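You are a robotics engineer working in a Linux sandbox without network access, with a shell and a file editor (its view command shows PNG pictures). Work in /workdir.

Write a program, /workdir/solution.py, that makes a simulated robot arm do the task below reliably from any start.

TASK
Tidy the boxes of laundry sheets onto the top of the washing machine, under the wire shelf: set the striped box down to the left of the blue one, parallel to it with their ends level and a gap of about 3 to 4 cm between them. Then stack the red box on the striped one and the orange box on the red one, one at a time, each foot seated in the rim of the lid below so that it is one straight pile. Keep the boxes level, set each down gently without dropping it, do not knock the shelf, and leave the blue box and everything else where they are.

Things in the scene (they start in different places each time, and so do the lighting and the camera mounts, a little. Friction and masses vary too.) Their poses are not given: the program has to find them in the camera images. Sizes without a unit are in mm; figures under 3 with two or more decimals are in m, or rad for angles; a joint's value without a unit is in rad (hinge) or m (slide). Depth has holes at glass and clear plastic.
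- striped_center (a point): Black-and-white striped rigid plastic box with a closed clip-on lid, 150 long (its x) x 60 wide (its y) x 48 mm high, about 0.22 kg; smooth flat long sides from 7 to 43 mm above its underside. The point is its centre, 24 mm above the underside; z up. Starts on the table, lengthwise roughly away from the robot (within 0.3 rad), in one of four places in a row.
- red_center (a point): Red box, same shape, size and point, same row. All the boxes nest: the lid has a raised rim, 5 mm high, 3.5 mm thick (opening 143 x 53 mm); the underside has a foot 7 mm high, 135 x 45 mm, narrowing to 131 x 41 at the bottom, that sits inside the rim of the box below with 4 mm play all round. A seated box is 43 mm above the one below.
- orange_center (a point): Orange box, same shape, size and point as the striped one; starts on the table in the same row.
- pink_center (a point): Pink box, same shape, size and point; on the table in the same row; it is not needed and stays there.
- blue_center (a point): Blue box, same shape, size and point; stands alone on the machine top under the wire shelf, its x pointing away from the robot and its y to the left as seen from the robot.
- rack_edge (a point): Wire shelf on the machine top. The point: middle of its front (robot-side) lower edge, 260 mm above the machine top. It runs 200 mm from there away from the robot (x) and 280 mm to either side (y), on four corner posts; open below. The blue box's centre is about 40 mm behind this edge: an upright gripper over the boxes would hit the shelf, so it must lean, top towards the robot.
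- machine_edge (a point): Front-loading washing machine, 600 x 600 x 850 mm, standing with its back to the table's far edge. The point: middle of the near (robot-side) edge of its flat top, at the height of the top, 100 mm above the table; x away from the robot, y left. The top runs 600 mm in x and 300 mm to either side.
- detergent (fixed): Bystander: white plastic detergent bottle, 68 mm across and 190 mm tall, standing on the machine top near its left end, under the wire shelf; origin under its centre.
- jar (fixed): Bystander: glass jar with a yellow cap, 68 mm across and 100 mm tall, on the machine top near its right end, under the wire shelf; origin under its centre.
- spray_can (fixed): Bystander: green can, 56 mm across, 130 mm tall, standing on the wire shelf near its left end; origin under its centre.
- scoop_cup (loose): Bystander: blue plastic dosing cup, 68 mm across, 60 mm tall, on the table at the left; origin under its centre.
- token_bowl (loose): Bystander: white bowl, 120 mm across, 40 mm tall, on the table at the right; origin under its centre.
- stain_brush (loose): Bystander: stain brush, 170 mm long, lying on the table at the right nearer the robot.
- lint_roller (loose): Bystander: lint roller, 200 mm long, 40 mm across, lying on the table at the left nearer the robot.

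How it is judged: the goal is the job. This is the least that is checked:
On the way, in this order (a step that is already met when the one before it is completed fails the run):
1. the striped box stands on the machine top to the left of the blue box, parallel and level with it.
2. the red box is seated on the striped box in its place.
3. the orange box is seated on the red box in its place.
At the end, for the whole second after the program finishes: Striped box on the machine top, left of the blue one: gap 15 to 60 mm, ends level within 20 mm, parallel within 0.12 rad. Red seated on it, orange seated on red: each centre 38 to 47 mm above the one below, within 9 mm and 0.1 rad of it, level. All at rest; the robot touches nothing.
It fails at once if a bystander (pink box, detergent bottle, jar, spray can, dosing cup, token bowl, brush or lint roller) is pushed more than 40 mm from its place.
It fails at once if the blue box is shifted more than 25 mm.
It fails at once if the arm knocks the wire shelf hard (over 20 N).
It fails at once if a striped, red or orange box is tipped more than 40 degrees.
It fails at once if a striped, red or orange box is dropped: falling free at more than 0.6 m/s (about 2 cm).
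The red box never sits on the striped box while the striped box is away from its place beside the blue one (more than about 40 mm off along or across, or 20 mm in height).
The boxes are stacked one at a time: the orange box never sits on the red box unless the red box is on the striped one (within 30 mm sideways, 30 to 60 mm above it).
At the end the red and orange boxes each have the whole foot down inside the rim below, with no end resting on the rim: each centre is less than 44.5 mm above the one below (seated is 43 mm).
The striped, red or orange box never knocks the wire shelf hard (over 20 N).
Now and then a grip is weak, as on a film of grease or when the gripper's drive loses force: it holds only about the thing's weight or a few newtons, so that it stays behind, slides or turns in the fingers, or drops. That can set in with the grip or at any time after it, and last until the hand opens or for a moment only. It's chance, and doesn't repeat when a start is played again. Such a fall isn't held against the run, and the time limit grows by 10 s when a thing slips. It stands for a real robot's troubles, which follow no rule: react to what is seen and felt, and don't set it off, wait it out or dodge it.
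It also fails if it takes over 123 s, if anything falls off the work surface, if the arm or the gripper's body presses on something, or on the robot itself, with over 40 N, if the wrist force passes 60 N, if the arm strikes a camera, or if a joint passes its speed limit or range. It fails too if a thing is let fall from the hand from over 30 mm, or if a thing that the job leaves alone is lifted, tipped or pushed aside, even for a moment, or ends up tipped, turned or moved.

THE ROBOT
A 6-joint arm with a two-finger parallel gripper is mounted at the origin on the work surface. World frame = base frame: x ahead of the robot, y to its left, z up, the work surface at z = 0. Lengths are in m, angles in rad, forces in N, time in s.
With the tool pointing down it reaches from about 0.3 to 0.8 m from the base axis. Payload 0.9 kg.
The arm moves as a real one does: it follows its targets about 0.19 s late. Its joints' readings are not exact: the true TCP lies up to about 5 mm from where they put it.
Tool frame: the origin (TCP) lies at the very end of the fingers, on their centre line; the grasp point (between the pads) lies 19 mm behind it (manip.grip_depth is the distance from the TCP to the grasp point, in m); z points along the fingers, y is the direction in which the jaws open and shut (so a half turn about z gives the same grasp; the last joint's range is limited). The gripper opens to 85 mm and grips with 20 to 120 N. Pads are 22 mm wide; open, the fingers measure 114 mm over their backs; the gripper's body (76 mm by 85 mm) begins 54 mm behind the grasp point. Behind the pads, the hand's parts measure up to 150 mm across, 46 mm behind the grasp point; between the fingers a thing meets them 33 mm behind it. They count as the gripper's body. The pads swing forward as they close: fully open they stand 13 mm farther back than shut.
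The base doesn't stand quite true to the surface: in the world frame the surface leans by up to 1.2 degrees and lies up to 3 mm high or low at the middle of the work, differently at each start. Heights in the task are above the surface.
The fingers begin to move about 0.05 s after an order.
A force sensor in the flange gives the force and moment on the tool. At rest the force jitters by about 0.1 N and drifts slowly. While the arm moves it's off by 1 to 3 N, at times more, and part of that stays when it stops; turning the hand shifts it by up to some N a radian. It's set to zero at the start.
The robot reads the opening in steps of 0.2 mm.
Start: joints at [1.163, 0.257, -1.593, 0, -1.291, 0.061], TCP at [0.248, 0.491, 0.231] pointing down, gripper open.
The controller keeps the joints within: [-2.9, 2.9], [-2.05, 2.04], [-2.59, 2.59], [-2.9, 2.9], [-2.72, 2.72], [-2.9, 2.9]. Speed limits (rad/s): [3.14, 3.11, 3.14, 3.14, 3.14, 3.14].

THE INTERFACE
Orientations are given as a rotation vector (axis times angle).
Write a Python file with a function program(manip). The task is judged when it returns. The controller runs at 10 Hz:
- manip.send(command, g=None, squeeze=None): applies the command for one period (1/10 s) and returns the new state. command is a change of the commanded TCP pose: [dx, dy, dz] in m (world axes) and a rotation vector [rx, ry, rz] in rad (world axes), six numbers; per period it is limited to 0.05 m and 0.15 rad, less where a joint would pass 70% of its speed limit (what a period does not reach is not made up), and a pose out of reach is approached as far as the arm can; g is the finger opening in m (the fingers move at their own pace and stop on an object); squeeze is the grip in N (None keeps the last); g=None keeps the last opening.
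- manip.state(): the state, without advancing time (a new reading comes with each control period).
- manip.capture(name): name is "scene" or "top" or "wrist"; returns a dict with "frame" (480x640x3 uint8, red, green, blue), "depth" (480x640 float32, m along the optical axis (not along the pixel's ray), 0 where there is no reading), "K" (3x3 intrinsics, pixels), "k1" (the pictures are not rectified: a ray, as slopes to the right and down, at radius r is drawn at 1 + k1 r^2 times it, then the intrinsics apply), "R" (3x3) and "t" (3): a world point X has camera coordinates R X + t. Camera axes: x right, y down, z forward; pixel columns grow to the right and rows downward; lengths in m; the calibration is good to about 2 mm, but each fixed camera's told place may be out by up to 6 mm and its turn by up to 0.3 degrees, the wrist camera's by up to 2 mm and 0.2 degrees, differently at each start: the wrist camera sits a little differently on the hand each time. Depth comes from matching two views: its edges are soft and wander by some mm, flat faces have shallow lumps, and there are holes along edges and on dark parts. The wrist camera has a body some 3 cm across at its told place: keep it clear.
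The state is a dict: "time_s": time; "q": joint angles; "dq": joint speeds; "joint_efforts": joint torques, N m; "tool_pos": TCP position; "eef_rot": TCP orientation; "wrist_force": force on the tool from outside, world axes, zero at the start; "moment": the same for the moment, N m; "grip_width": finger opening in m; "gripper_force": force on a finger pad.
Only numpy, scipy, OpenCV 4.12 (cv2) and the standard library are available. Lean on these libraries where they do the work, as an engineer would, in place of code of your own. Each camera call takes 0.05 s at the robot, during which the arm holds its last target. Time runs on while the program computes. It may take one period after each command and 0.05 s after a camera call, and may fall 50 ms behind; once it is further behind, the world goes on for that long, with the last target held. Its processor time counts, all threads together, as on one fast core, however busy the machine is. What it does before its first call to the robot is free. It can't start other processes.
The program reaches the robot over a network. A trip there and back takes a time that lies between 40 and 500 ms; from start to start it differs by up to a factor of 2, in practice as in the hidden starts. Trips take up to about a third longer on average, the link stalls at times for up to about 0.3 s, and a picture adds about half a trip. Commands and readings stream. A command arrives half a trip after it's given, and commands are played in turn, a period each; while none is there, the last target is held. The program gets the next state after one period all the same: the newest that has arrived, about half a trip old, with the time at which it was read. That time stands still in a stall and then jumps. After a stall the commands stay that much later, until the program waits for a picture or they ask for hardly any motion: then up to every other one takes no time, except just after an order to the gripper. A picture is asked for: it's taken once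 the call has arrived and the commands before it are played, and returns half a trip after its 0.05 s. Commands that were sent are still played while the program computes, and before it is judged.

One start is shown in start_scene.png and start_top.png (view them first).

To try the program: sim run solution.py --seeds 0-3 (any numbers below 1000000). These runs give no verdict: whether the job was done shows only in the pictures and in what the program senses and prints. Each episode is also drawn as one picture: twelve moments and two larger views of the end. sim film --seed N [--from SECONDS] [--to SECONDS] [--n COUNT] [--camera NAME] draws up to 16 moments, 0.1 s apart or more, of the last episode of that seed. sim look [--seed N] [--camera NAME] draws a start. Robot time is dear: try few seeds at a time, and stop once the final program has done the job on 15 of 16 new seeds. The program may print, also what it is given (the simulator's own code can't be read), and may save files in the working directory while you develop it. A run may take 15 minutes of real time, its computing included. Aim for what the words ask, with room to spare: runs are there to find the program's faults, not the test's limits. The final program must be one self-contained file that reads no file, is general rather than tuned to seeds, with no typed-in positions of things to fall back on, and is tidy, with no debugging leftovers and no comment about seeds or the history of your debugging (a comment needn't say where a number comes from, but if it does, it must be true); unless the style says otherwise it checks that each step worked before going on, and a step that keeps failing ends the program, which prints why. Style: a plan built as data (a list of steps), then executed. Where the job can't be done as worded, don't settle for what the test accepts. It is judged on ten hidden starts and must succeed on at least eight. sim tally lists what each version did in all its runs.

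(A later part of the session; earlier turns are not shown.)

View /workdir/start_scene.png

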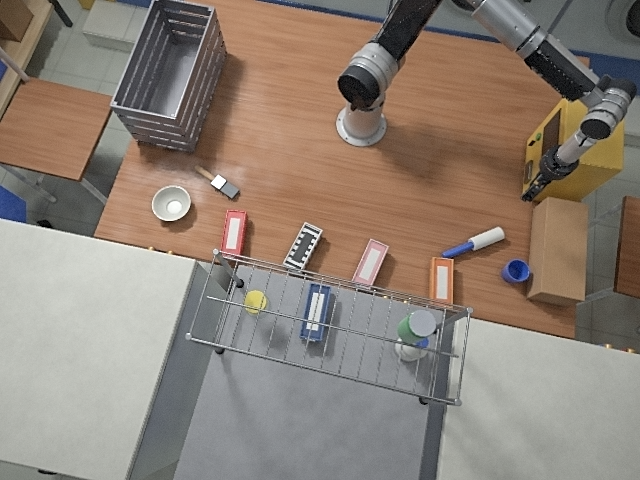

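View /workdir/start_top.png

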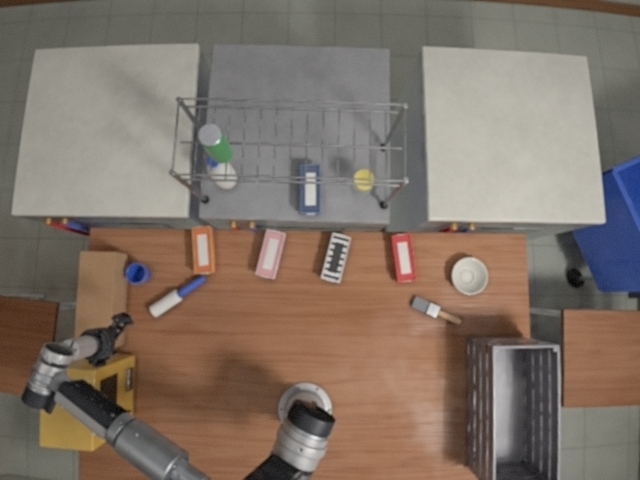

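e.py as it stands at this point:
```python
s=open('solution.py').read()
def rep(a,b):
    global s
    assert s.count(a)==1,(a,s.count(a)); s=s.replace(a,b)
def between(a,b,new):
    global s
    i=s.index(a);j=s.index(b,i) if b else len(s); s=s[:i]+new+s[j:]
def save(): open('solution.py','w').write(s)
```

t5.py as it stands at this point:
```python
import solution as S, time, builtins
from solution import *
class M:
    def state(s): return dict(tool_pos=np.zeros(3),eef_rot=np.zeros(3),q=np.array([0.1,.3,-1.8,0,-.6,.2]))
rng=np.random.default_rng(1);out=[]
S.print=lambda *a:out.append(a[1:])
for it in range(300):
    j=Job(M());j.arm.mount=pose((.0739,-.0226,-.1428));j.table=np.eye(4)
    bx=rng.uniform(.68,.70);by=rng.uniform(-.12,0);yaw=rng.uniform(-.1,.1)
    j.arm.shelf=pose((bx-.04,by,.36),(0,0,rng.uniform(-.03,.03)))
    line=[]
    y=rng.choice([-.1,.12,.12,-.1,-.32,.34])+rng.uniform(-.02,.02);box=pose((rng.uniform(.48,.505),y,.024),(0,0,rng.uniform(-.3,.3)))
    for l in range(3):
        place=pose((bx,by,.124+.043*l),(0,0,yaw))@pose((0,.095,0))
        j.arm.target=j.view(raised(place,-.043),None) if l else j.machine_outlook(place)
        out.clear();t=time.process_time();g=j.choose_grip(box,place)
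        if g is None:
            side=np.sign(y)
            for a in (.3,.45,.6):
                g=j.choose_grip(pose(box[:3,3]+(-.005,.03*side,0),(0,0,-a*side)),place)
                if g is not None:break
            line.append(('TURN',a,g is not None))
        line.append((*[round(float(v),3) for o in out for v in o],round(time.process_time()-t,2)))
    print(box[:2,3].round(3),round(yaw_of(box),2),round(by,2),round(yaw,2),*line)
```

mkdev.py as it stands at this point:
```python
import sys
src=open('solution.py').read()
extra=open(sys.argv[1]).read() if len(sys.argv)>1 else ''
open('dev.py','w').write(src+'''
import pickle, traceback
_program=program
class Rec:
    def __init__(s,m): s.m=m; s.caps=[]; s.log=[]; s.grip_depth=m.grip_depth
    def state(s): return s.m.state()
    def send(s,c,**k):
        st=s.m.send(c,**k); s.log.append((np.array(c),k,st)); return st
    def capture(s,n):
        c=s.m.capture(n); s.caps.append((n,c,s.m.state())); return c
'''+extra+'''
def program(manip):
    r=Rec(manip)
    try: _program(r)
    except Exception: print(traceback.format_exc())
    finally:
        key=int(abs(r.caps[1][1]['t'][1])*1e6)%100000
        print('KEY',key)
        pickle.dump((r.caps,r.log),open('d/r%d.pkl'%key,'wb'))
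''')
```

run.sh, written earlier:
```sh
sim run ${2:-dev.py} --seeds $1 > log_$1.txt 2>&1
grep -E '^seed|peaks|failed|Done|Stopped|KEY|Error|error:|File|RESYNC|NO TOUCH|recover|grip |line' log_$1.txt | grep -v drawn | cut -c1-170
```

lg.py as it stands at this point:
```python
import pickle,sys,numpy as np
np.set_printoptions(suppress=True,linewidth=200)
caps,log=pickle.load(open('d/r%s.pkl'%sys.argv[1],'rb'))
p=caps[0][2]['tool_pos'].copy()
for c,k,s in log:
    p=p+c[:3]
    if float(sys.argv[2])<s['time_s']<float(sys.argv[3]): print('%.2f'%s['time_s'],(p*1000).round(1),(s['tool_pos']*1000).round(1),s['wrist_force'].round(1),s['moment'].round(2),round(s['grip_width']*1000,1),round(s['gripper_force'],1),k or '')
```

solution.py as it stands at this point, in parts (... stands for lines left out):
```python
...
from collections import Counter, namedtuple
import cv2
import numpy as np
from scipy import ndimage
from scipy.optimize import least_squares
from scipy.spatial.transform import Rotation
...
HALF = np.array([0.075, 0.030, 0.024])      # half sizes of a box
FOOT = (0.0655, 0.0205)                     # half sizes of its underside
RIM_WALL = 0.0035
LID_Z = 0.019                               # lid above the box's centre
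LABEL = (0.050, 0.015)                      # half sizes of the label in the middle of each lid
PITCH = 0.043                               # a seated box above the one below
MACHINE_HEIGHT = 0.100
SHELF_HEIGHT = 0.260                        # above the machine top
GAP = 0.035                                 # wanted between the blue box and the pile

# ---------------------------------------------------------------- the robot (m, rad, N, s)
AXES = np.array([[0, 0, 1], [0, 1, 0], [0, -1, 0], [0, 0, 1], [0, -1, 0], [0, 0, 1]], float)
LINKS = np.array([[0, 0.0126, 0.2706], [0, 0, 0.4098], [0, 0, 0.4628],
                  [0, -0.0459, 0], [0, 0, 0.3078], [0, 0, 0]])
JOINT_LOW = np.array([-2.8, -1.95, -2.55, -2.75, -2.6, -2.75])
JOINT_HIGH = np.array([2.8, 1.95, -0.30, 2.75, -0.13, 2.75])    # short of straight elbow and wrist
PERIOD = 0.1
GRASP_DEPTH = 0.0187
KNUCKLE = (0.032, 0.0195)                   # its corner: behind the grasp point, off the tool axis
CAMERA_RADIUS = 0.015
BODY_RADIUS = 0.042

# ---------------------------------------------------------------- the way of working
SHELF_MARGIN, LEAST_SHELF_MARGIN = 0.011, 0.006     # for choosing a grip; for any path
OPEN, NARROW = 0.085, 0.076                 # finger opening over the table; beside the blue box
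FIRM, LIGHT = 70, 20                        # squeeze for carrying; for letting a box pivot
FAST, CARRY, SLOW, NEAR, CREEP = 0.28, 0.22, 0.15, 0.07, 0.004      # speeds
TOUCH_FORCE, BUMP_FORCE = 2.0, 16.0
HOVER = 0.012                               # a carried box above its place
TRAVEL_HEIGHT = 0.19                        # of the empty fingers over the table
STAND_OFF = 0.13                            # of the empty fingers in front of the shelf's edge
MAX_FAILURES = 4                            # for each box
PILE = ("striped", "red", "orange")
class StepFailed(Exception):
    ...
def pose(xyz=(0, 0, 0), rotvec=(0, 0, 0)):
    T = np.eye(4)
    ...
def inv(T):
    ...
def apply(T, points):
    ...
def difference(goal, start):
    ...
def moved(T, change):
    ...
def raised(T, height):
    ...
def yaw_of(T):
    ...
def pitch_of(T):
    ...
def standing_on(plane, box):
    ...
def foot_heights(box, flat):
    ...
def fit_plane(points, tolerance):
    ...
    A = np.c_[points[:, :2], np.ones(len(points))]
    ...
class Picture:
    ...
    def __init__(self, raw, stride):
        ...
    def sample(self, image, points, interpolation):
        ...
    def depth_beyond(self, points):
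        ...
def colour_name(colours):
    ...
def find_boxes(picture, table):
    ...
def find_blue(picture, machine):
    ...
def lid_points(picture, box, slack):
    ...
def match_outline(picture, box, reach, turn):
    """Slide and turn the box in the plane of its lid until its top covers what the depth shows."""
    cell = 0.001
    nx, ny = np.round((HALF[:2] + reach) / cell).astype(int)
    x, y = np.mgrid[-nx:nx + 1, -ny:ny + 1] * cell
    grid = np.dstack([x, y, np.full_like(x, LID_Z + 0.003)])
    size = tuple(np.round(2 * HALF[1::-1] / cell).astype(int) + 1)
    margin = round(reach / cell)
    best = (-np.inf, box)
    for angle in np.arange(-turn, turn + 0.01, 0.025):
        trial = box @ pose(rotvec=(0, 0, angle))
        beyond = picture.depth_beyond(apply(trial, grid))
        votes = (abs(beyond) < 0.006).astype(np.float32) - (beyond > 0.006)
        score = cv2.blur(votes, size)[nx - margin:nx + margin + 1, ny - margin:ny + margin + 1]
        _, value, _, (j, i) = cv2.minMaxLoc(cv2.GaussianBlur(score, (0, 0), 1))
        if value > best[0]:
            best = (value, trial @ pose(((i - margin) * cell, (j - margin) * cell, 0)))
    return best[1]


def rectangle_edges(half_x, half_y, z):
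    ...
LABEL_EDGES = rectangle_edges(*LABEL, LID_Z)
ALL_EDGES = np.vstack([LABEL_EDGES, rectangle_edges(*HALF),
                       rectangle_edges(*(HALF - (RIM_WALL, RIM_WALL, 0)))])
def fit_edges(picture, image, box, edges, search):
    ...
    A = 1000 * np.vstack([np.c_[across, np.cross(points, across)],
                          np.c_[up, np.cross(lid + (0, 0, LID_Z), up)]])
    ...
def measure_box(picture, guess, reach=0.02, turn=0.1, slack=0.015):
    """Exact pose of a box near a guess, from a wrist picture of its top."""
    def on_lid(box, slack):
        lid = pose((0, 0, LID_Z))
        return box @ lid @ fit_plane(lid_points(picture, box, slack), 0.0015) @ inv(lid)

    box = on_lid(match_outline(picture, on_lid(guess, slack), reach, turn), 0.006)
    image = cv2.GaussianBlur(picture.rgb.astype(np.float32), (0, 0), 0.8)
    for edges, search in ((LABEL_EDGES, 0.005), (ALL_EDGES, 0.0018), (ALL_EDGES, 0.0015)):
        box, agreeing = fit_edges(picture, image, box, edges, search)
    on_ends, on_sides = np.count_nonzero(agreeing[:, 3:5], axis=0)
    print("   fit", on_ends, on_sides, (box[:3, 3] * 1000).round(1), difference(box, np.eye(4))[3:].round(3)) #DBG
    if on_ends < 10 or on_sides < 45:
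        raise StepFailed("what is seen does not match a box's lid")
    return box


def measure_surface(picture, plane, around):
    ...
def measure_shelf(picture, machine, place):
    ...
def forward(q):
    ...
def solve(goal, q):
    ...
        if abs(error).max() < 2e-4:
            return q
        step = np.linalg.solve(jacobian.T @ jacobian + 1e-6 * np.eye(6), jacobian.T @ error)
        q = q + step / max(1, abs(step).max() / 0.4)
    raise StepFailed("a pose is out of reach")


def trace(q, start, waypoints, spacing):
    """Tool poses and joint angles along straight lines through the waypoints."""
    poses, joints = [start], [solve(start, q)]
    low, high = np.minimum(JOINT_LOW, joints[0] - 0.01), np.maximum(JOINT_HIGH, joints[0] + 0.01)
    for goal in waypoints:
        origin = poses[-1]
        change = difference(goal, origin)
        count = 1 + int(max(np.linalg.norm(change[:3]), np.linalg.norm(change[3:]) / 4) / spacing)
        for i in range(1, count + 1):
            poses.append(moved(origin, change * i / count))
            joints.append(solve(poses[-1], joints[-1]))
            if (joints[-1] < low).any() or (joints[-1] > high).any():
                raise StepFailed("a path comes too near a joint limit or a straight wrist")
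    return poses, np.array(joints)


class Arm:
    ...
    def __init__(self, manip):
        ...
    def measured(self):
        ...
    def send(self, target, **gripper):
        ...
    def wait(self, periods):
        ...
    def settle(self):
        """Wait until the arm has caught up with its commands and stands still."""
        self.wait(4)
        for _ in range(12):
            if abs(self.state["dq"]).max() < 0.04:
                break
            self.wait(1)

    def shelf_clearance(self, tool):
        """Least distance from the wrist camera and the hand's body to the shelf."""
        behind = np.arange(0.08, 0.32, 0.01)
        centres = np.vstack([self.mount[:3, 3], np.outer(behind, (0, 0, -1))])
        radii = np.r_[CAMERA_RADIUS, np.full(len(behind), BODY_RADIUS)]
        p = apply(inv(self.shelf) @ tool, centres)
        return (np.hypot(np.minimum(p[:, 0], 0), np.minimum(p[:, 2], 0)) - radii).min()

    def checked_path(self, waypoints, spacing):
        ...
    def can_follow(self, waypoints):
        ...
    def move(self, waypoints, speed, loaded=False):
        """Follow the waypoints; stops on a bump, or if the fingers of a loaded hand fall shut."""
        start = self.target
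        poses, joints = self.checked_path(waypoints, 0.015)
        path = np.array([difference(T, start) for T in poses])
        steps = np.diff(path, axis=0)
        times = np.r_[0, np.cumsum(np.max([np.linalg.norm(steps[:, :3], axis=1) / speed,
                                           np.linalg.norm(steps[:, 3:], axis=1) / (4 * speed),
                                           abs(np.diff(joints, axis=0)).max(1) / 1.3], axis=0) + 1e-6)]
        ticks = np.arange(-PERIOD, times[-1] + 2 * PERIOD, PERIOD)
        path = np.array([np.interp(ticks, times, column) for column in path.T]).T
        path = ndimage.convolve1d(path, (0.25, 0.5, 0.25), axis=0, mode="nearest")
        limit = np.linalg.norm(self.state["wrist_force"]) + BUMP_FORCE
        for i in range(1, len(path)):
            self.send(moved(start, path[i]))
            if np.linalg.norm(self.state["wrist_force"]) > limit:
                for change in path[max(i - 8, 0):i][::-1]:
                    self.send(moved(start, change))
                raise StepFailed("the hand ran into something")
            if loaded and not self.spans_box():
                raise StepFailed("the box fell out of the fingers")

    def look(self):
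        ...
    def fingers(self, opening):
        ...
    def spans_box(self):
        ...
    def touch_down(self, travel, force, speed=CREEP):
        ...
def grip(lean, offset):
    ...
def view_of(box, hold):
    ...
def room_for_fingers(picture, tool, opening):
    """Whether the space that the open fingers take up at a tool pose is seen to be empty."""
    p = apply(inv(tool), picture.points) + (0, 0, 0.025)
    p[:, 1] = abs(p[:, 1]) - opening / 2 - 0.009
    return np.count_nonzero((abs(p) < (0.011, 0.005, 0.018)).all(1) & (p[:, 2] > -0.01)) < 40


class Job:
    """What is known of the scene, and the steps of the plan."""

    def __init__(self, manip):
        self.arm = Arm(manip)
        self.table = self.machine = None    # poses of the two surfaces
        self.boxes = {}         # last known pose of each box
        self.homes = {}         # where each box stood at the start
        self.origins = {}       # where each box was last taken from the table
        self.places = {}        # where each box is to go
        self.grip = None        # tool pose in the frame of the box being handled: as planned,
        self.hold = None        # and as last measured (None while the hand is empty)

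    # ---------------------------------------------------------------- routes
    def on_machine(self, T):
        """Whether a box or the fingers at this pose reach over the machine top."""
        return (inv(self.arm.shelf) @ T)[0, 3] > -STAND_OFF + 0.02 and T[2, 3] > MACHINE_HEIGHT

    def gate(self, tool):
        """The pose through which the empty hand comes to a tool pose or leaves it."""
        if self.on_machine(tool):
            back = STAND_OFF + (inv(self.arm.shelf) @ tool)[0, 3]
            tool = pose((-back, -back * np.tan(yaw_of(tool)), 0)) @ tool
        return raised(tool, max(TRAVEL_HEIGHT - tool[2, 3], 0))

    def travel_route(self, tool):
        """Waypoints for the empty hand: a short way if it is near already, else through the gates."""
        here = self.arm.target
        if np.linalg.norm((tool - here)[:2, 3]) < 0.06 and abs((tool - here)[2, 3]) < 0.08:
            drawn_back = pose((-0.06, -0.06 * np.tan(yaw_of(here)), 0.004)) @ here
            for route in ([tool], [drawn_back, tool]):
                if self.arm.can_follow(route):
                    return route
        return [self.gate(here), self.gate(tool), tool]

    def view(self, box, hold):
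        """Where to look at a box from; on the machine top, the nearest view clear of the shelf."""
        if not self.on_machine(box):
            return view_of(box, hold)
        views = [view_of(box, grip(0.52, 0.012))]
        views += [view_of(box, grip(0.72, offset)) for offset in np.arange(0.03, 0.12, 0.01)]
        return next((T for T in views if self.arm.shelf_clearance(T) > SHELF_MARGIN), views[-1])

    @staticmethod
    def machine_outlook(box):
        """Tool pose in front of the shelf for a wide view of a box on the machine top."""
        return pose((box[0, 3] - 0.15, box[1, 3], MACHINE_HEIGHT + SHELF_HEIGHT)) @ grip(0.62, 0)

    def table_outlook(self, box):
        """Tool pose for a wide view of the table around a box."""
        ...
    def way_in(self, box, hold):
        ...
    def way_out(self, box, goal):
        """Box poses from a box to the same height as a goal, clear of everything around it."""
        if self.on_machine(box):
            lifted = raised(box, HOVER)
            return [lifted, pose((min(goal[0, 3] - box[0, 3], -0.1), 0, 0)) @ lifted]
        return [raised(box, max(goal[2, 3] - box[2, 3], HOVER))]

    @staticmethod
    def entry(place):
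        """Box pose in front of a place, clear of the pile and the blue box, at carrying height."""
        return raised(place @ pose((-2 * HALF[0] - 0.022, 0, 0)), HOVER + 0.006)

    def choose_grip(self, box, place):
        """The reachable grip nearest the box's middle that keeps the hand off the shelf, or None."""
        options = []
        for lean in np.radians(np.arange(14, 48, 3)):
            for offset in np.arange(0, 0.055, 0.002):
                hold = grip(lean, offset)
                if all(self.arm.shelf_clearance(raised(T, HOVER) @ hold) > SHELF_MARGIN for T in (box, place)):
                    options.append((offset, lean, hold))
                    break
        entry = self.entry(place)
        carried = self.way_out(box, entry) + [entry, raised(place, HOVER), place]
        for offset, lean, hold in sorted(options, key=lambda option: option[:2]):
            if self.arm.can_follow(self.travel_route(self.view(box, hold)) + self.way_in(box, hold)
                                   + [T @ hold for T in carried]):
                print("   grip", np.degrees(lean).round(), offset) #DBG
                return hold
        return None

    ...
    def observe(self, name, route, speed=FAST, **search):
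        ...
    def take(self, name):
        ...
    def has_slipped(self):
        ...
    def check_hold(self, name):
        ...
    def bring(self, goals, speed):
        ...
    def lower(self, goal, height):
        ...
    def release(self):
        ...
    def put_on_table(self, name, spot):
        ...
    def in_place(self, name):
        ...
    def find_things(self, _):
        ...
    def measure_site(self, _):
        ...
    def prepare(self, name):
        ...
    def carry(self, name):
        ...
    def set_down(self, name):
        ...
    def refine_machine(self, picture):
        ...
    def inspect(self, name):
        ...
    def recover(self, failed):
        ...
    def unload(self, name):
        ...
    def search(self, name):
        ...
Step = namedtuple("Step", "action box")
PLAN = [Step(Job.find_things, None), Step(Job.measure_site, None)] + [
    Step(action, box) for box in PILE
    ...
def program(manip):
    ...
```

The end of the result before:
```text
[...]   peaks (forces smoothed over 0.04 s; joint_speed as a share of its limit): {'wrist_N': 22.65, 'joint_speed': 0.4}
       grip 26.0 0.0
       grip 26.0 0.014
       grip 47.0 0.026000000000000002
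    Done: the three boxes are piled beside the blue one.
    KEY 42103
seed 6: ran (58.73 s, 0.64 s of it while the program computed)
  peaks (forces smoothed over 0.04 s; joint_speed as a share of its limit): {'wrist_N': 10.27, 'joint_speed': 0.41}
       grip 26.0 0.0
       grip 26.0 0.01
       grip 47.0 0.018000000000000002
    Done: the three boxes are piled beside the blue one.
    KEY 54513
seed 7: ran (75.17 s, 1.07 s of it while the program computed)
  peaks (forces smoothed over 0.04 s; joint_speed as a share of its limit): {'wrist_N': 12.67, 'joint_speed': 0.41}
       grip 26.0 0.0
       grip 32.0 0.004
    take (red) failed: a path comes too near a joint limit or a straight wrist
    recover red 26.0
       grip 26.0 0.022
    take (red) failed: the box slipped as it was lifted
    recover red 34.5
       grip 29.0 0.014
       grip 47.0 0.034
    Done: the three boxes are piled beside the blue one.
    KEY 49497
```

```bash
cd /workdir; sed -n '/^seed 4: st/,/^seed 5/p' log_2-7.txt | sed -n '/prepare red/,$p' | cut -c1-150; ls -la d; sed -n '/^seed 3: r/,/^seed 4/p' log_2-7.txt | sed -n '/prepare orange/,$p'| head -30;  sed -n '/^seed 7: r/,$p' log_2-7.txt | sed -n '/prepare red/,/carry red/p'; sed -n '/^seed 5: r/,/^seed 6/p' log_2-7.txt | grep -E 'width|touch|slip'
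```

View /workdir/pics/film_8_4.png

```text
    prepare red 23.8
       grip 29.0 0.0
    take red 23.8
       t=27.4 lag [-0.3 -0.4 -1.2 -0.5  2.   0.2] q [ 0.45  0.13 -2.34 -0.87 -0.43  1.47] 0.002
       fit 42 161 [484.8  98.8  24.9] [-0.012  0.02  -0.216]
       width 0.059187000000000003 79.21122193336487 [-1.4  4.4 15.3]
       t=31.2 lag [ 0.5  0.1  0.4  0.7 -0.5 -0.1] q [ 0.38  0.23 -2.34 -1.06 -0.32  1.57] 0.003
       fit 35 116 [484.5  98.3  36. ] [-0.008  0.023 -0.216]
       slip [-0.3  0.3  0.5 -5.  -3.3  0.2] 0.059187000000000003 77 [-0.3  3.1 -3.8] clear 221.3
    carry red 31.2
       t=34.3 lag [-0.2 -1.5 -1.3  0.1  2.3 -1.9] q [-0.09 -0.03 -2.11  0.09 -0.58 -0.19] 0.003
       fit 36 113 [522.5 -65.  187.9] [-0.005  0.02   0.036]
       slip [-0.4  0.2  0.5 -7.5 -3.4  0.6] 0.059187000000000003 77 [-0.5  3.4 -2.8] clear 122.4
    set_down red 34.3
       t=36.8 lag [-0.  -0.2 -1.  -0.1  2.   0.2] q [-0.05  0.37 -1.67  0.05 -0.61 -0.12] 0.003
       fit 36 111 [694.  -60.5 177.7] [-0.009  0.021  0.035]
       slip [-0.3  0.3  0.6 -5.  -4.7  0.2] 0.059187000000000003 77 [-0.1  2.7 -3.3] clear 12.3
       error [-0.4  0.  12.9] 0.0 [12.9 12.8 13.  12.9]
       touch at 6.1 of 13.0 [-2.8 -3.2 -3.5 -3.  -3.3 -2.7] -0.7
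       t=41.0 lag [-1.  -0.2  0.7  0.2  3.8  0. ] q [-0.05  0.39 -1.68  0.05 -0.59 -0.13] 0.001
       fit 36 114 [694.9 -60.5 165.5] [-0.009  0.023  0.035]
       slip [ -0.2   0.3   0.6  -3.5 -10.1   0. ] 0.059187000000000003 78 [-2.2  3.   7.9] clear 18.7
       error [0.9 0.1 0.7] 0.0 [0.8 0.7 0.6 0.5]
    inspect red 41.6
       t=43.9 lag [-0.1 -0.3 -0.3  0.   0.5 -0.1] q [-0.07  0.16 -1.9   0.16 -0.39 -0.24] 0.001
       fit 49 173 [694.5 -60.2 164.4] [-0.002  0.023  0.037]
       error [ 0.5  0.4 -0.4] 0.002 [-0.4 -0.2 -0.6 -0.3]
    prepare orange 43.9
       grip 47.0 0.018000000000000002
    take orange 43.9
       t=48.2 lag [-0.3 -0.4 -1.8 -1.7  2.   0.5] q [ 0.88  0.31 -2.26 -1.65 -0.57  2.31] 0.005
       fit 48 172 [498.6 332.8  24.8] [-0.01   0.015  0.054]
       width 0.058644 78.53543043136597 [-0.5  2.8 -1.7]
       t=52.0 lag [-0.7 -0.  -0.6  0.1  1.8  0.8] q [ 0.81  0.42 -2.24 -1.83 -0.55  2.45] 0.001
       fit 35 135 [498.  332.2  25.1] [-0.007  0.02   0.053]
       slip [ 1.1  0.4 12.3 -3.6 -6.5  0.8] 0.059730000000000005 8 [ 1.4  2.3 -2.4] clear 254.9
    take (orange) failed: the box slipped as it was lifted
    recover orange 52.0
       t=53.0 lag [-0.2 -0.2 -0.5  0.   1.1  0.1] q [ 0.81  0.42 -2.24 -1.83 -0.54  2.45] 0.0
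       fit 34 135 [497.6 332.4  25.1] [-0.011  0.018  0.053]
       slip [ 1.   0.4 12.2  0.7 -4.1  1.1] 0.059730000000000005 8 [ 0.8  2.  -2.1] clear 255.3
    prepare orange 53.6
       grip 47.0 0.018000000000000002
    take orange 53.6
       t=55.2 lag [-0.1 -0.2 -0.1  0.2  0.4 -0.1] q [ 0.85  0.31 -2.26 -1.66 -0.55  2.29] 0.001
       fit 48 164 [497.8 331.9  24.8] [-0.006  0.016  0.054]
       width 0.058644 78.47824931144714 [-0.4  2.4 -1.8]
       t=59.0 lag [-0.6 -0.1 -0.4  0.   1.4  0.5] q [ 0.81  0.41 -2.24 -1.84 -0.54  2.46] 0.002
       fit 34 135 [498.7 331.7  36.6] [-0.005  0.018  0.055]
       slip [-0.3  0.4  0.6 -1.6 -4.1 -1.5] 0.058644 78 [-0.   3.3 -4.2] clear 255.6
    carry orange 59.0
       t=63.4 lag [ 0.7 -2.3 -0.8  0.5  2.7 -2.6] q [-0.14 -0.27 -2.28  0.36 -0.35 -0.47] 0.009
       fit 36 135 [521.  -64.5 230.1] [-0.009  0.019  0.039]
       slip [-0.3  0.3  0.5 -0.5 -3.5 -1.7] 0.058644 78 [-0.2  2.9 -4.5] clear 174.0
    set_down orange 63.4
       t=65.9 lag [ 0.2 -0.2 -0.9 -0.3  1.4  0.3] q [-0.07  0.17 -1.9   0.27 -0.28 -0.34] 0.002
       fit 30 135 [693.3 -60.4 220.3] [-0.008  0.022  0.037]
       slip [-0.2  0.3  0.6  1.  -4.9 -2.1] 0.058644 78 [-0.5  3.  -4.7] clear 13.0
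       error [-0.6  0.1 12.8] 0.0 [12.9 12.8 12.9 12.8]
       touch at 6.3 of 13.0 [-3.7 -3.9 -3.8 -4.1 -4.2 -2.6] -0.4
       t=70.4 lag [-1.4  0.3  0.7 -1.9  5.1  3.9] q [-0.08  0.19 -1.9   0.31 -0.25 -0.37] 0.001
       fit 28 134 [694.9 -60.7 207.9] [-0.003  0.023  0.033]
       slip [ -0.1   0.3   0.6  -0.9 -10.9  -2.3] 0.058644 79 [0.3 4.6 7.1] clear 11.7
       error [ 1.3 -0.3  0.5] -0.004 [0.5 0.6 0.4 0.5]
    inspect orange 71.0
       t=72.6 lag [ 0.1  0.4  0.  -0.   0.4  1. ] q [-0.07  0.11 -1.85  0.14 -0.49 -0.21] 0.004
       fit 14 149 [677.8 -61.9 207.6] [-0.006  0.017  0.034]
       error [-15.8  -0.8  -0.2] -0.003 [-0.5 -0.5  0.1  0.1]
    inspect (orange) failed: the box does not stand in its place
    recover orange 72.6
       t=75.4 lag [ 0.6  0.2  0.2 -0.6  1.1  0.9] q [-0.07 -0.2  -1.9   0.06 -0.82 -0.1 ] 0.006
       colour 223 0.3
       colour 222 0.29
       colour 17 0.48
       colour 17 0.48
       colour 18 0.47
       t=78.4 lag [-0.1 -0.2 -0.9  0.1  2.3  0.1] q [-0.06  0.1  -1.87  0.09 -0.46 -0.13] 0.003
       fit 1 165 [687.7 -61.6 207.4] [-0.003  0.019  0.033]
    recovery from inspect (orange) failed: what is seen does not match a box's lid
    recover orange 78.4
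       t=81.1 lag [ 0.7  0.2  0.4 -0.8  1.3  1.2] q [-0.07 -0.2  -1.9   0.06 -0.82 -0.1 ] 0.005
       colour 222 0.29
       colour 221 0.3
       colour 17 0.48
       colour 17 0.47
       colour 17 0.47
       t=84.2 lag [-0.1 -0.2 -0.8  0.   1.7  0.1] q [-0.06  0.11 -1.87  0.09 -0.46 -0.13] 0.002
       fit 14 152 [677.7 -61.9 207.6] [-0.003  0.019  0.034]
       error [-15.9  -0.9  -0.2] -0.003 [-0.5 -0.3 -0.   0.1]
    prepare orange 84.2
       grip 47.0 0.018000000000000002
    take orange 84.2
       t=85.8 lag [-0.3 -0.3 -0.4  0.2  0.9 -0.2] q [-0.08  0.07 -1.9   0.16 -0.48 -0.23] 0.001
       fit 57 180 [694.  -61.2 207. ] [-0.004  0.024  0.034]
       width 0.058644 79.35332894325256 [-0.9  3.3 -2. ]
       t=90.2 lag [ 0.  -0.3  0.2 -0.1  0.  -0.1] q [-0.08  0.18 -1.89  0.27 -0.29 -0.34] 0.002
       fit 28 137 [694.6 -61.1 218.4] [0.001 0.029 0.035]
       slip [-0.7  0.3  0.3 -5.3 -5.  -1.2] 0.058644 79 [-0.   3.3 -5. ] clear 11.0
    carry orange 90.2
       t=92.3 lag [-0.8 -0.5 -0.5  0.5  0.6 -0.9] q [-0.14 -0.26 -2.29  0.35 -0.34 -0.46] 0.005
       fit 36 137 [522.7 -66.4 229.7] [-0.017  0.022  0.037]
       slip [-0.8  0.4  0.3  4.3 -5.5 -0.7] 0.058644 79 [ 0.4  3.1 -4.2] clear 173.0
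    set_down orange 92.3
       t=94.7 lag [ 0.2 -0.2 -0.8 -0.4  1.2  0.3] q [-0.08  0.17 -1.9   0.29 -0.28 -0.36] 0.002
       fit 27 136 [693.2 -60.2 220.1] [-0.002  0.019  0.037]
       slip [-0.7  0.4  0.4 -0.6 -3.7 -1.2] 0.058644 79 [-0.5  2.7 -4. ] clear 13.8
       error [-0.7  0.2 12.7] 0.0 [12.4 12.6 12.8 13. ]
       touch at 6.4 of 13.0 [-4.  -4.4 -4.4 -3.9 -3.7 -3. ] -2.0
       t=99.1 lagTraceback (most recent call last):
      File "/workdir/dev.py", line 879, in program
        pickle.dump((r.caps,r.log),open('d/r%d.pkl'%key,'wb'))
        ~~~~~~~~~~~^^^^^^^^^^^^^^^^^^^^^^^^^^^^^^^^^^^^^^^^^^^
    OSError: [Errno 27] File too large
     [-1.4 -0.2  0.7 -1.8  4.9  3.1] q [-0.07  0.19 -1.91  0.3  -0.25 -0.37] 0.001
       fit 27 137 [694.9 -60.3 207.8] [-0.002  0.023  0.034]
       slip [ -0.6   0.3   0.4  -3.5 -10.   -1.7] 0.058644 80 [0.4 4.2 6.1] clear 12.0
       error [1.3 0.2 0.4] -0.003 [0.4 0.6 0.2 0.4]
    inspect orange 99.6
       t=101.4 lag [ 0.   0.4 -0.1 -0.   0.6  0.9] q [-0.07  0.11 -1.85  0.14 -0.49 -0.21] 0.003
       fit 14 148 [677.8 -61.5 207.7] [-0.01   0.018  0.034]
       error [-15.8  -0.4  -0.1] -0.003 [-0.3 -0.4  0.2  0.1]
    inspect (orange) failed: the box does not stand in its place
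    recover orange 101.4
       t=104.1 lag [ 0.6  0.3  0.3 -0.7  1.2  1. ] q [-0.07 -0.2  -1.9   0.06 -0.82 -0.1 ] 0.006
       colour 223 0.29
       colour 221 0.3
       colour 17 0.48
       colour 17 0.47
       colour 17 0.47
       t=107.0 lag [-0.2 -0.2 -0.9  0.1  2.3  0.2] q [-0.08  0.11 -1.86  0.15 -0.47 -0.22] 0.001
       fit 2 156 [679.2 -61.3 207.6] [-0.     0.017  0.034]
    recovery from inspect (orange) failed: what is seen does not match a box's lid
    Stopped: this keeps failing.
    KEY 56992
seed 5: ran (69.43 s, 0.84 s of it while the program computed)
total 452324
drwxr-xr-x 2 agent agent     4096 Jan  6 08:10 .
drwxr-xr-x 4 agent agent     4096 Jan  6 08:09 ..
-rw-r--r-- 1 agent agent  6453170 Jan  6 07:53 c21999982.pkl
-rw-r--r-- 1 agent agent  6453170 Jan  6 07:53 c22000009.pkl
-rw-r--r-- 1 agent agent  6453170 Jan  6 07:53 c22000054.pkl
-rw-r--r-- 1 agent agent 32311091 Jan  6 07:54 kin.pkl
-rw-r--r-- 1 agent agent 54132559 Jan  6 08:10 r28478.pkl
-rw-r--r-- 1 agent agent 51971362 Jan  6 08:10 r42103.pkl
-rw-r--r-- 1 agent agent 56287941 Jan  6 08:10 r49497.pkl
-rw-r--r-- 1 agent agent 45524439 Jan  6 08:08 r52292.pkl
-rw-r--r-- 1 agent agent 45534933 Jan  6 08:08 r54374.pkl
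-rw-r--r-- 1 agent agent 45461466 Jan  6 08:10 r54513.pkl
-rw-r--r-- 1 agent agent 45461466 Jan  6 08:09 r56347.pkl
-rw-r--r-- 1 agent agent 67108864 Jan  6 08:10 r56992.pkl
    prepare orange 40.7
       grip 47.0 0.024
    take orange 40.7
       t=45.0 lag [-0.2 -0.7 -1.2  1.1  1.2 -1.1] q [-0.94  0.33 -2.1   1.49 -0.56 -2.06] 0.004
       fit 48 166 [ 492.  -350.5   19.1] [ 0.015 -0.011 -0.165]
       width 0.058644 77.11262583732605 [ 0.  -1.9  1. ]
       t=48.5 lag [-0.   0.  -0.4 -0.1  1.2  0.6] q [-0.92  0.42 -2.08  1.62 -0.54 -2.18] 0.002
       fit 46 145 [ 491.3 -350.5   28.3] [ 0.029  0.039 -0.165]
       slip [  0.3   0.2   2.6  -8.9 -52.4  -0.2] 0.058463 81 [-0.  -1.  -2.5] clear 258.4
    take (orange) failed: the box slipped as it was lifted
    recover orange 48.5
       t=49.4 lag [-0.1 -0.2 -0.6  0.2  1.1  0. ] q [-0.92  0.42 -2.08  1.62 -0.54 -2.18] 0.001
       fit 48 146 [ 491.3 -350.2   28.5] [ 0.026  0.04  -0.165]
       slip [  0.3   0.2   2.6  -6.  -53.3  -0.3] 0.058463 81 [-0.  -1.3 -2.4] clear 258.2
       t=50.7 lag [-0.3 -0.3 -0.9  1.2  0.6 -0.7] q [-0.95  0.43 -2.11  1.75 -0.6  -2.35] 0.003
       fit 48 146 [ 492.4 -350.1   34.7] [ 0.004 -0.021 -0.165]
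       slip [  0.3   0.2   2.6  -7.8 -53.2   0.1] 0.058463 81 [ 0.5 -1.3 -2.3] clear 264.0
       touch at 2.4 of 9.0 [-2.2 -1.8 -1.7 -1.9 -1.8 -1.7] 0.7
    prepare orange 54.2
       grip 47.0 0.024
    take orange 54.2
       t=55.7 lag [-0.1 -0.3 -0.5  0.   1.1  0.1] q [-0.93  0.31 -2.11  1.5  -0.55 -2.05] 0.002
       fit 48 171 [ 492.3 -350.3   19. ] [ 0.016 -0.011 -0.164]
       width 0.058644 76.86919569969177 [ 0.1 -1.3  1. ]
       t=59.4 lag [-0.  -0.  -0.3 -0.2  1.2  0.6] q [-0.92  0.42 -2.08  1.62 -0.54 -2.18] 0.002
       fit 46 148 [ 492.9 -350.6   30.8] [ 0.022 -0.011 -0.165]
       slip [-0.6  0.2  0.5 -5.  -2.4  0. ] 0.058644 77 [-0.  -1.6 -2.7] clear 258.3
    carry orange 59.4
       t=63.7 lag [-0.2  0.1 -2.4 -2.   5.   0. ] q [ 0.26 -0.31 -2.44 -0.73 -0.25  0.86] 0.008
       fit 47 148 [518.5  59.9 228.6] [-0.001 -0.013  0.039]
    prepare red 22.8
       grip 32.0 0.004
    take red 22.8
       t=26.0 lag [-0.3 -0.4 -1.2  0.7  2.1 -0.7] q [-0.26  0.06 -2.32  0.42 -0.21 -0.52] 0.004
       fit 38 160 [ 480.2 -128.6   21.8] [ 0.02   0.006 -0.138]
    take (red) failed: a path comes too near a joint limit or a straight wrist
    recover red 26.0
       t=28.6 lag [-0.2 -0.9 -0.3 -0.3  3.  -0.2] q [-0.26 -0.17 -1.98  0.07 -1.1  -0.28] 0.004
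       colour 359 0.5
       colour 17 0.48
       colour 356 0.2
    prepare red 28.6
       grip 26.0 0.022
    take red 28.6
       t=31.0 lag [-0.4 -0.1 -1.   0.5  1.8 -0.1] q [-0.24  0.06 -2.33  0.19 -0.29 -0.26] 0.003
       fit 66 179 [ 480.2 -128.9   21.7] [ 0.018  0.004 -0.138]
       width 0.059187000000000003 77.78830379247665 [-1.1 -1.6  0.2]
       t=34.5 lag [-0.6  0.7 -0.8  0.4  2.3  1.8] q [-0.24  0.18 -2.29  0.26 -0.22 -0.34] 0.003
       fit 48 151 [ 481.  -129.    22.1] [ 0.019  0.006 -0.14 ]
       slip [-0.2 -0.3 12.4 -1.8 -3.9 -0.7] 0.059911000000000006 7 [-0.6 -2.8  0.2] clear 232.7
    take (red) failed: the box slipped as it was lifted
    recover red 34.5
       t=35.3 lag [-0.1 -0.3 -0.5  0.1  1.1  0.1] q [-0.24  0.18 -2.29  0.26 -0.22 -0.34] 0.001
       fit 48 152 [ 481.  -128.3   22.1] [ 0.016  0.007 -0.139]
       slip [-0.7 -0.2 12.   2.1 -4.3  0.5] 0.059911000000000006 7 [-1.4 -3.3  0.8] clear 233.2
    prepare red 35.8
       grip 29.0 0.014
    take red 35.8
       t=37.4 lag [-0.  -0.4 -0.2 -0.1  0.4 -0.2] q [-0.24  0.07 -2.33  0.23 -0.26 -0.3 ] 0.002
       fit 48 172 [ 480.6 -128.4   21.8] [ 0.014  0.004 -0.138]
       width 0.059006 77.92062431573868 [-1.2 -1.9  0.8]
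       t=40.9 lag [-0.2  0.1 -0.4  0.   1.2  0.8] q [-0.24  0.19 -2.3   0.37 -0.17 -0.44] 0.002
       fit 36 141 [ 481.4 -128.2   33.8] [ 0.022  0.007 -0.139]
       slip [-0.5 -0.5  0.4 -7.3 -4.6 -0.3] 0.059006 78 [-1.1 -2.3 -2.5] clear 231.1
    carry red 40.9
       width 0.059187000000000003 78.29163461923599 [-0.2 -1.8  6.1]
       slip [ 0.1  0.7  0.9 -2.7 -6.3  0.3] 0.059187000000000003 78 [ 0.4 -0.2 -2.7] clear 211.4
       slip [ 0.1  0.7  0.9 -0.7 -6.5  1.9] 0.059187000000000003 77 [-0.3 -0.9 -2.2] clear 123.6
       slip [ 0.1  0.8  1.  -0.5 -7.5  1.6] 0.059187000000000003 77 [-0.  -0.4 -2.6] clear 19.9
       touch at 1.9 of 9.0 [-1.8 -1.9 -2.  -1.9 -1.9 -1.6] 0.3
       slip [  0.2   0.7   1.   -2.3 -11.7   1. ] 0.059187000000000003 78 [-1.1 -0.8  6.4] clear 24.9
       width 0.059187000000000003 77.80753701925278 [-0.1 -0.6  8.7]
       slip [-0.3  0.7  0.7 -3.  -5.4 -1. ] 0.059187000000000003 77 [ 0.4 -0.7 -2.6] clear 221.8
       slip [-0.3  0.7  0.7 -1.6 -4.7 -1.2] 0.059187000000000003 77 [ 0.4 -1.1 -2.2] clear 123.1
       slip [-0.3  0.7  0.7 -2.6 -7.3 -1. ] 0.059187000000000003 77 [ 0.2 -1.1 -2.3] clear 13.5
       touch at 6.4 of 13.0 [-1.8 -1.8 -1.8 -2.1 -1.9 -0.7] 0.1
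       slip [ -0.2   0.6   0.7  -4.4 -11.4  -1.5] 0.059187000000000003 78 [-1.4 -0.7  7.6] clear 18.9
       width 0.059187000000000003 78.07926535606384 [-2.8 -0.3 22.7]
       slip [ 0.3  0.6  0.8 -3.1 -9.6  2.2] 0.059187000000000003 75 [ 1.9 -1.1 -2.6] clear 174.4
       slip [ 0.2  0.7  0.8 -2.7 -7.1  1.5] 0.059187000000000003 75 [ 1.7 -0.7 -1.9] clear 178.5
       touch at 2.1 of 9.0 [-2.2 -2.1 -2.1 -1.4 -1.6 -1.2] 0.5
       width 0.058644 78.38744223117828 [-1.  -0.4 -0.1]
       slip [-0.6  0.7  0.9 -0.9 -3.9 -2.4] 0.058644 78 [-0.6 -0.2 -3.2] clear 255.2
       slip [-0.6  0.6  0.8 -1.8 -6.1 -1.5] 0.058644 78 [-1.4 -0.6 -3. ] clear 175.5
       slip [-0.6  0.6  0.9 -5.5 -5.2 -2.3] 0.058644 78 [-1.9 -0.7 -2.8] clear 14.4
       touch at 6.3 of 13.0 [-2.2 -2.2 -1.8 -2.  -2.  -0.6] 1.5
       slip [-0.5  0.6  0.8 -4.8 -9.2 -1.8] 0.058644 79 [ 1.6 -0.  11.1] clear 13.1
```

```text
The path /workdir/pics/film_8_4.png does not exist. Please provide a valid path.
```

```bash
cd /workdir; rm d/r56992.pkl; python3 - <<'E'
import e
from e import rep,between,save
between('JOINT_LOW =','PERIOD =','''JOINT_LOW = np.array([-2.85, -2.0, -2.575, -2.84, -2.65, -2.84])
JOINT_HIGH = np.array([2.85, 2.0, -0.30, 2.84, -0.07, 2.84])    # short of a straight elbow or wrist
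JOINT_RESERVE = np.array([0.05, 0.05, 0.03, 0.15, 0.08, 0.15])  # kept in hand when choosing a grip
''')
rep('def trace(q, start, waypoints, spacing):','def trace(q, start, waypoints, spacing, reserve):')
rep('''    low, high = np.minimum(JOINT_LOW, joints[0] - 0.01), np.maximum(JOINT_HIGH, joints[0] + 0.01)
''','''    low = np.minimum(JOINT_LOW + reserve, joints[0] - 0.01)
    high = np.maximum(JOINT_HIGH - reserve, joints[0] + 0.01)
''')
between('    def shelf_clearance(','    def move(','''    def shelf_distances(self, points):
        p = apply(inv(self.shelf), points)
        return np.hypot(np.minimum(p[:, 0], 0), np.minimum(p[:, 2], 0))

    def shelf_clearance(self, tool):
        """Least distance from the wrist camera and the hand's body to the shelf."""
        behind = np.arange(0.08, 0.32, 0.01)
        centres = np.vstack([self.mount[:3, 3], np.outer(behind, (0, 0, -1))])
        radii = np.r_[CAMERA_RADIUS, np.full(len(behind), BODY_RADIUS)]
        return (self.shelf_distances(apply(tool, centres)) - radii).min()

    def sees_past_shelf(self, tool, point):
        sight_line = np.linspace((tool @ self.mount)[:3, 3], point, 40)
        return self.shelf_distances(sight_line).min() > SHELF_MARGIN

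    def checked_path(self, waypoints, spacing, reserve=0):
        poses, joints = trace(self.state["q"], self.target, waypoints, spacing, reserve)
        if self.shelf is not None:
            clearances = [self.shelf_clearance(T) for T in poses]
            if min(clearances) < min(LEAST_SHELF_MARGIN, clearances[0] - 0.001):
                raise StepFailed("a path comes too near the shelf")
        return poses, joints

    def can_follow(self, waypoints, spacing=PATH_SPACING, reserve=0):
        try:
            self.checked_path(waypoints, spacing, reserve)
        except StepFailed:
            return False
        return True

''')
rep('self.checked_path(waypoints, 0.015)','self.checked_path(waypoints, PATH_SPACING)')
rep('PERIOD = 0.1\n','PERIOD = 0.1\nPATH_SPACING = 0.015\n')
between('''            if self.arm.can_follow(self.travel_route(self.view(box, hold))''','''                print("   grip"''','''            route = self.travel_route(self.view(box, hold)) + self.way_in(box, hold) + [T @ hold for T in carried]
            if self.arm.can_follow(route, 2 * PATH_SPACING, JOINT_RESERVE):
''')
between('''        views = [view_of(box, grip(0.52''','''    @staticmethod
    def machine_outlook''','''        far_end = apply(box, HALF * (1, 0, 1))
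        for lean, back in [(0.52, 0)] + [(0.72, back) for back in np.arange(0.02, 0.1, 0.005)]:
            tool = view_of(box @ pose((-back, 0, 0)), grip(lean, 0.012))
            if self.arm.shelf_clearance(tool) > SHELF_MARGIN and self.arm.sees_past_shelf(tool, far_end):
                break
        return tool

''')
rep('the nearest view clear of the shelf','the nearest view past the shelf')
rep("on_ends < 10","on_ends < 18")
rep('''        score = cv2.blur(votes, size)[nx - margin:nx + margin + 1, ny - margin:ny + margin + 1]
        _, value, _, (j, i) = cv2.minMaxLoc(cv2.GaussianBlur(score, (0, 0), 1))
''','''        score = cv2.GaussianBlur(cv2.blur(votes, size), (0, 0), 1) - 0.5 * np.hypot(x, y)   # ties stay put
        _, value, _, (j, i) = cv2.minMaxLoc(score[nx - margin:nx + margin + 1, ny - margin:ny + margin + 1])
''')
rep("np.linalg.norm((tool - here)[:2, 3]) < 0.06 and abs","np.linalg.norm((tool - here)[:2, 3]) < 0.07 and abs")
save()
E
python3 - <<'E'
s=open('mkdev.py').read()
s=s.replace("pickle.dump((r.caps,r.log),open('d/r%d.pkl'%key,'wb'))","""for n,c,st in r.caps: c['depth']=np.uint16(c['depth']*2e4); c['frame']=cv2.imencode('.jpg',c['frame'],[1,97])[1]
        pickle.dump((r.caps,r.log),open('d/z%d.pkl'%key,'wb'))""")
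open('mkdev.py','w').write(s)
open('ld.py','w').write('''import pickle,cv2,os,numpy as np
def load(k):
    if not os.path.exists('d/z%s.pkl'%k): return pickle.load(open('d/r%s.pkl'%k,'rb'))
    caps,log=pickle.load(open('d/z%s.pkl'%k,'rb'))
    for n,c,s in caps: c['depth']=np.float32(c['depth']/2e4); c['frame']=cv2.imdecode(c['frame'],1)
    return caps,log
''')
for f in ('sh.py','lg.py'):
    s=open(f).read().replace("caps,log=pickle.load(open('d/r%s.pkl'%sys.argv[1],'rb'))","from ld import load\ncaps,log=load(sys.argv[1])");open(f,'w').write(s)
E
python3 t5.py > o.txt; grep -c TURN o.txt; grep False o.txt
cat > inj.txt <<'E'
INJ=__INJ__
_pending=[]
def _wrap(fn):
    def f(job,name):
        for it in list(INJ):
            if it[0]==fn.__name__ and it[1]==name: INJ.remove(it); _pending.append([it[2],it[3]])
        return fn(job,name)
    f.__name__=fn.__name__
    return f
for _n in ('carry','set_down'): setattr(Job,_n,_wrap(getattr(Job,_n)))
PLAN=[Step(getattr(Job,s.action.__name__),s.box) for s in PLAN]
_send=Rec.send
def _inj(s,c,**k):
    for p in list(_pending):
        p[0]-=1
        if p[0]==0: k=dict(g=p[1]); print('INJECT failed-grip',s.state()['time_s'])
        if p[0]==-5: k=k or dict(g=0.0); _pending.remove(p)
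    return _send(s,c,**k)
Rec.send=_inj
E
mk(){ sed "s/__INJ__/$1/" inj.txt > i.txt; python3 mkdev.py i.txt; cp dev.py $2; }
mk "[('carry','striped',9,.062),('set_down','red',16,.062)]" devA.py
mk "[('carry','orange',32,.062)]" devB.py
mk "[('set_down','striped',5,.062),('set_down','orange',8,.062)]" devC.py
bash run.sh 4 devA.py; bash run.sh 6 devB.py; bash run.sh 2 devC.py; ls pics
```

```text
113
seed 4: ran (49.47 s, 0.47 s of it while the program computed)
  peaks (forces smoothed over 0.04 s; joint_speed as a share of its limit): {'wrist_N': 18.57, 'joint_speed': 0.3}
       grip 23.0 0.0
    INJECT failed-grip 13.5
    carry (striped) failed: the box fell out of the fingers
    recover striped 14.6
       grip 23.0 0.0
    take (striped) failed: what is seen does not match a box's lid
    recover striped 21.7
       grip 23.0 0.0
    take (striped) failed: the fingers closed to 46 mm
    recover striped 29.1
       grip 23.0 0.0
    take (striped) failed: the fingers closed to 45 mm
    recover striped 38.6
       grip 23.0 0.0
    take (striped) failed: the fingers closed to 47 mm
    Stopped: this keeps failing.
    KEY 56992
seed 6: ran (81.38 s, 0.78 s of it while the program computed)
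  peaks (forces smoothed over 0.04 s; joint_speed as a share of its limit): {'wrist_N': 10.41, 'joint_speed': 0.41}
       grip 26.0 0.0
       grip 26.0 0.01
       grip 47.0 0.018000000000000002
    INJECT failed-grip 48.2833
    carry (orange) failed: the box fell out of the fingers
    recover orange 49.4
    recovery from carry (orange) failed: the box is not found again
    recover orange 57.5
    recovery from carry (orange) failed: the box is not found again
    recover orange 65.0
    recovery from carry (orange) failed: the box is not found again
    recover orange 72.4
    recovery from carry (orange) failed: the box is not found again
    Stopped: this keeps failing.
    KEY 54513
seed 2: ran (43.9 s, 0.78 s of it while the program computed)
  peaks (forces smoothed over 0.04 s; joint_speed as a share of its limit): {'wrist_N': 6.17, 'joint_speed': 0.4}
       grip 26.0 0.0
    INJECT failed-grip 13.7667
    set_down (striped) failed: the box fell out of the fingers
    recover striped 14.7
       grip 26.0 0.0
    prepare (striped) failed: a pose is out of reach
    recover striped 23.3
       grip 26.0 0.0
    prepare (striped) failed: a pose is out of reach
    recover striped 29.6
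       grip 26.0 0.0
    prepare (striped) failed: a pose is out of reach
    recover striped 36.0
       grip 26.0 0.0
    prepare (striped) failed: a pose is out of reach
    Stopped: this keeps failing.
    KEY 56347
film_13_2.png
film_13_3.png
film_13_4.png
film_13_5.png
film_13_6.png
film_13_7.png
film_14_4.png
film_15_6.png
film_16_2.png
film_3_0.png
film_3_1.png
film_3_2.png
film_4_0.png
film_5_0.png
film_7_0.png
film_7_1.png
```

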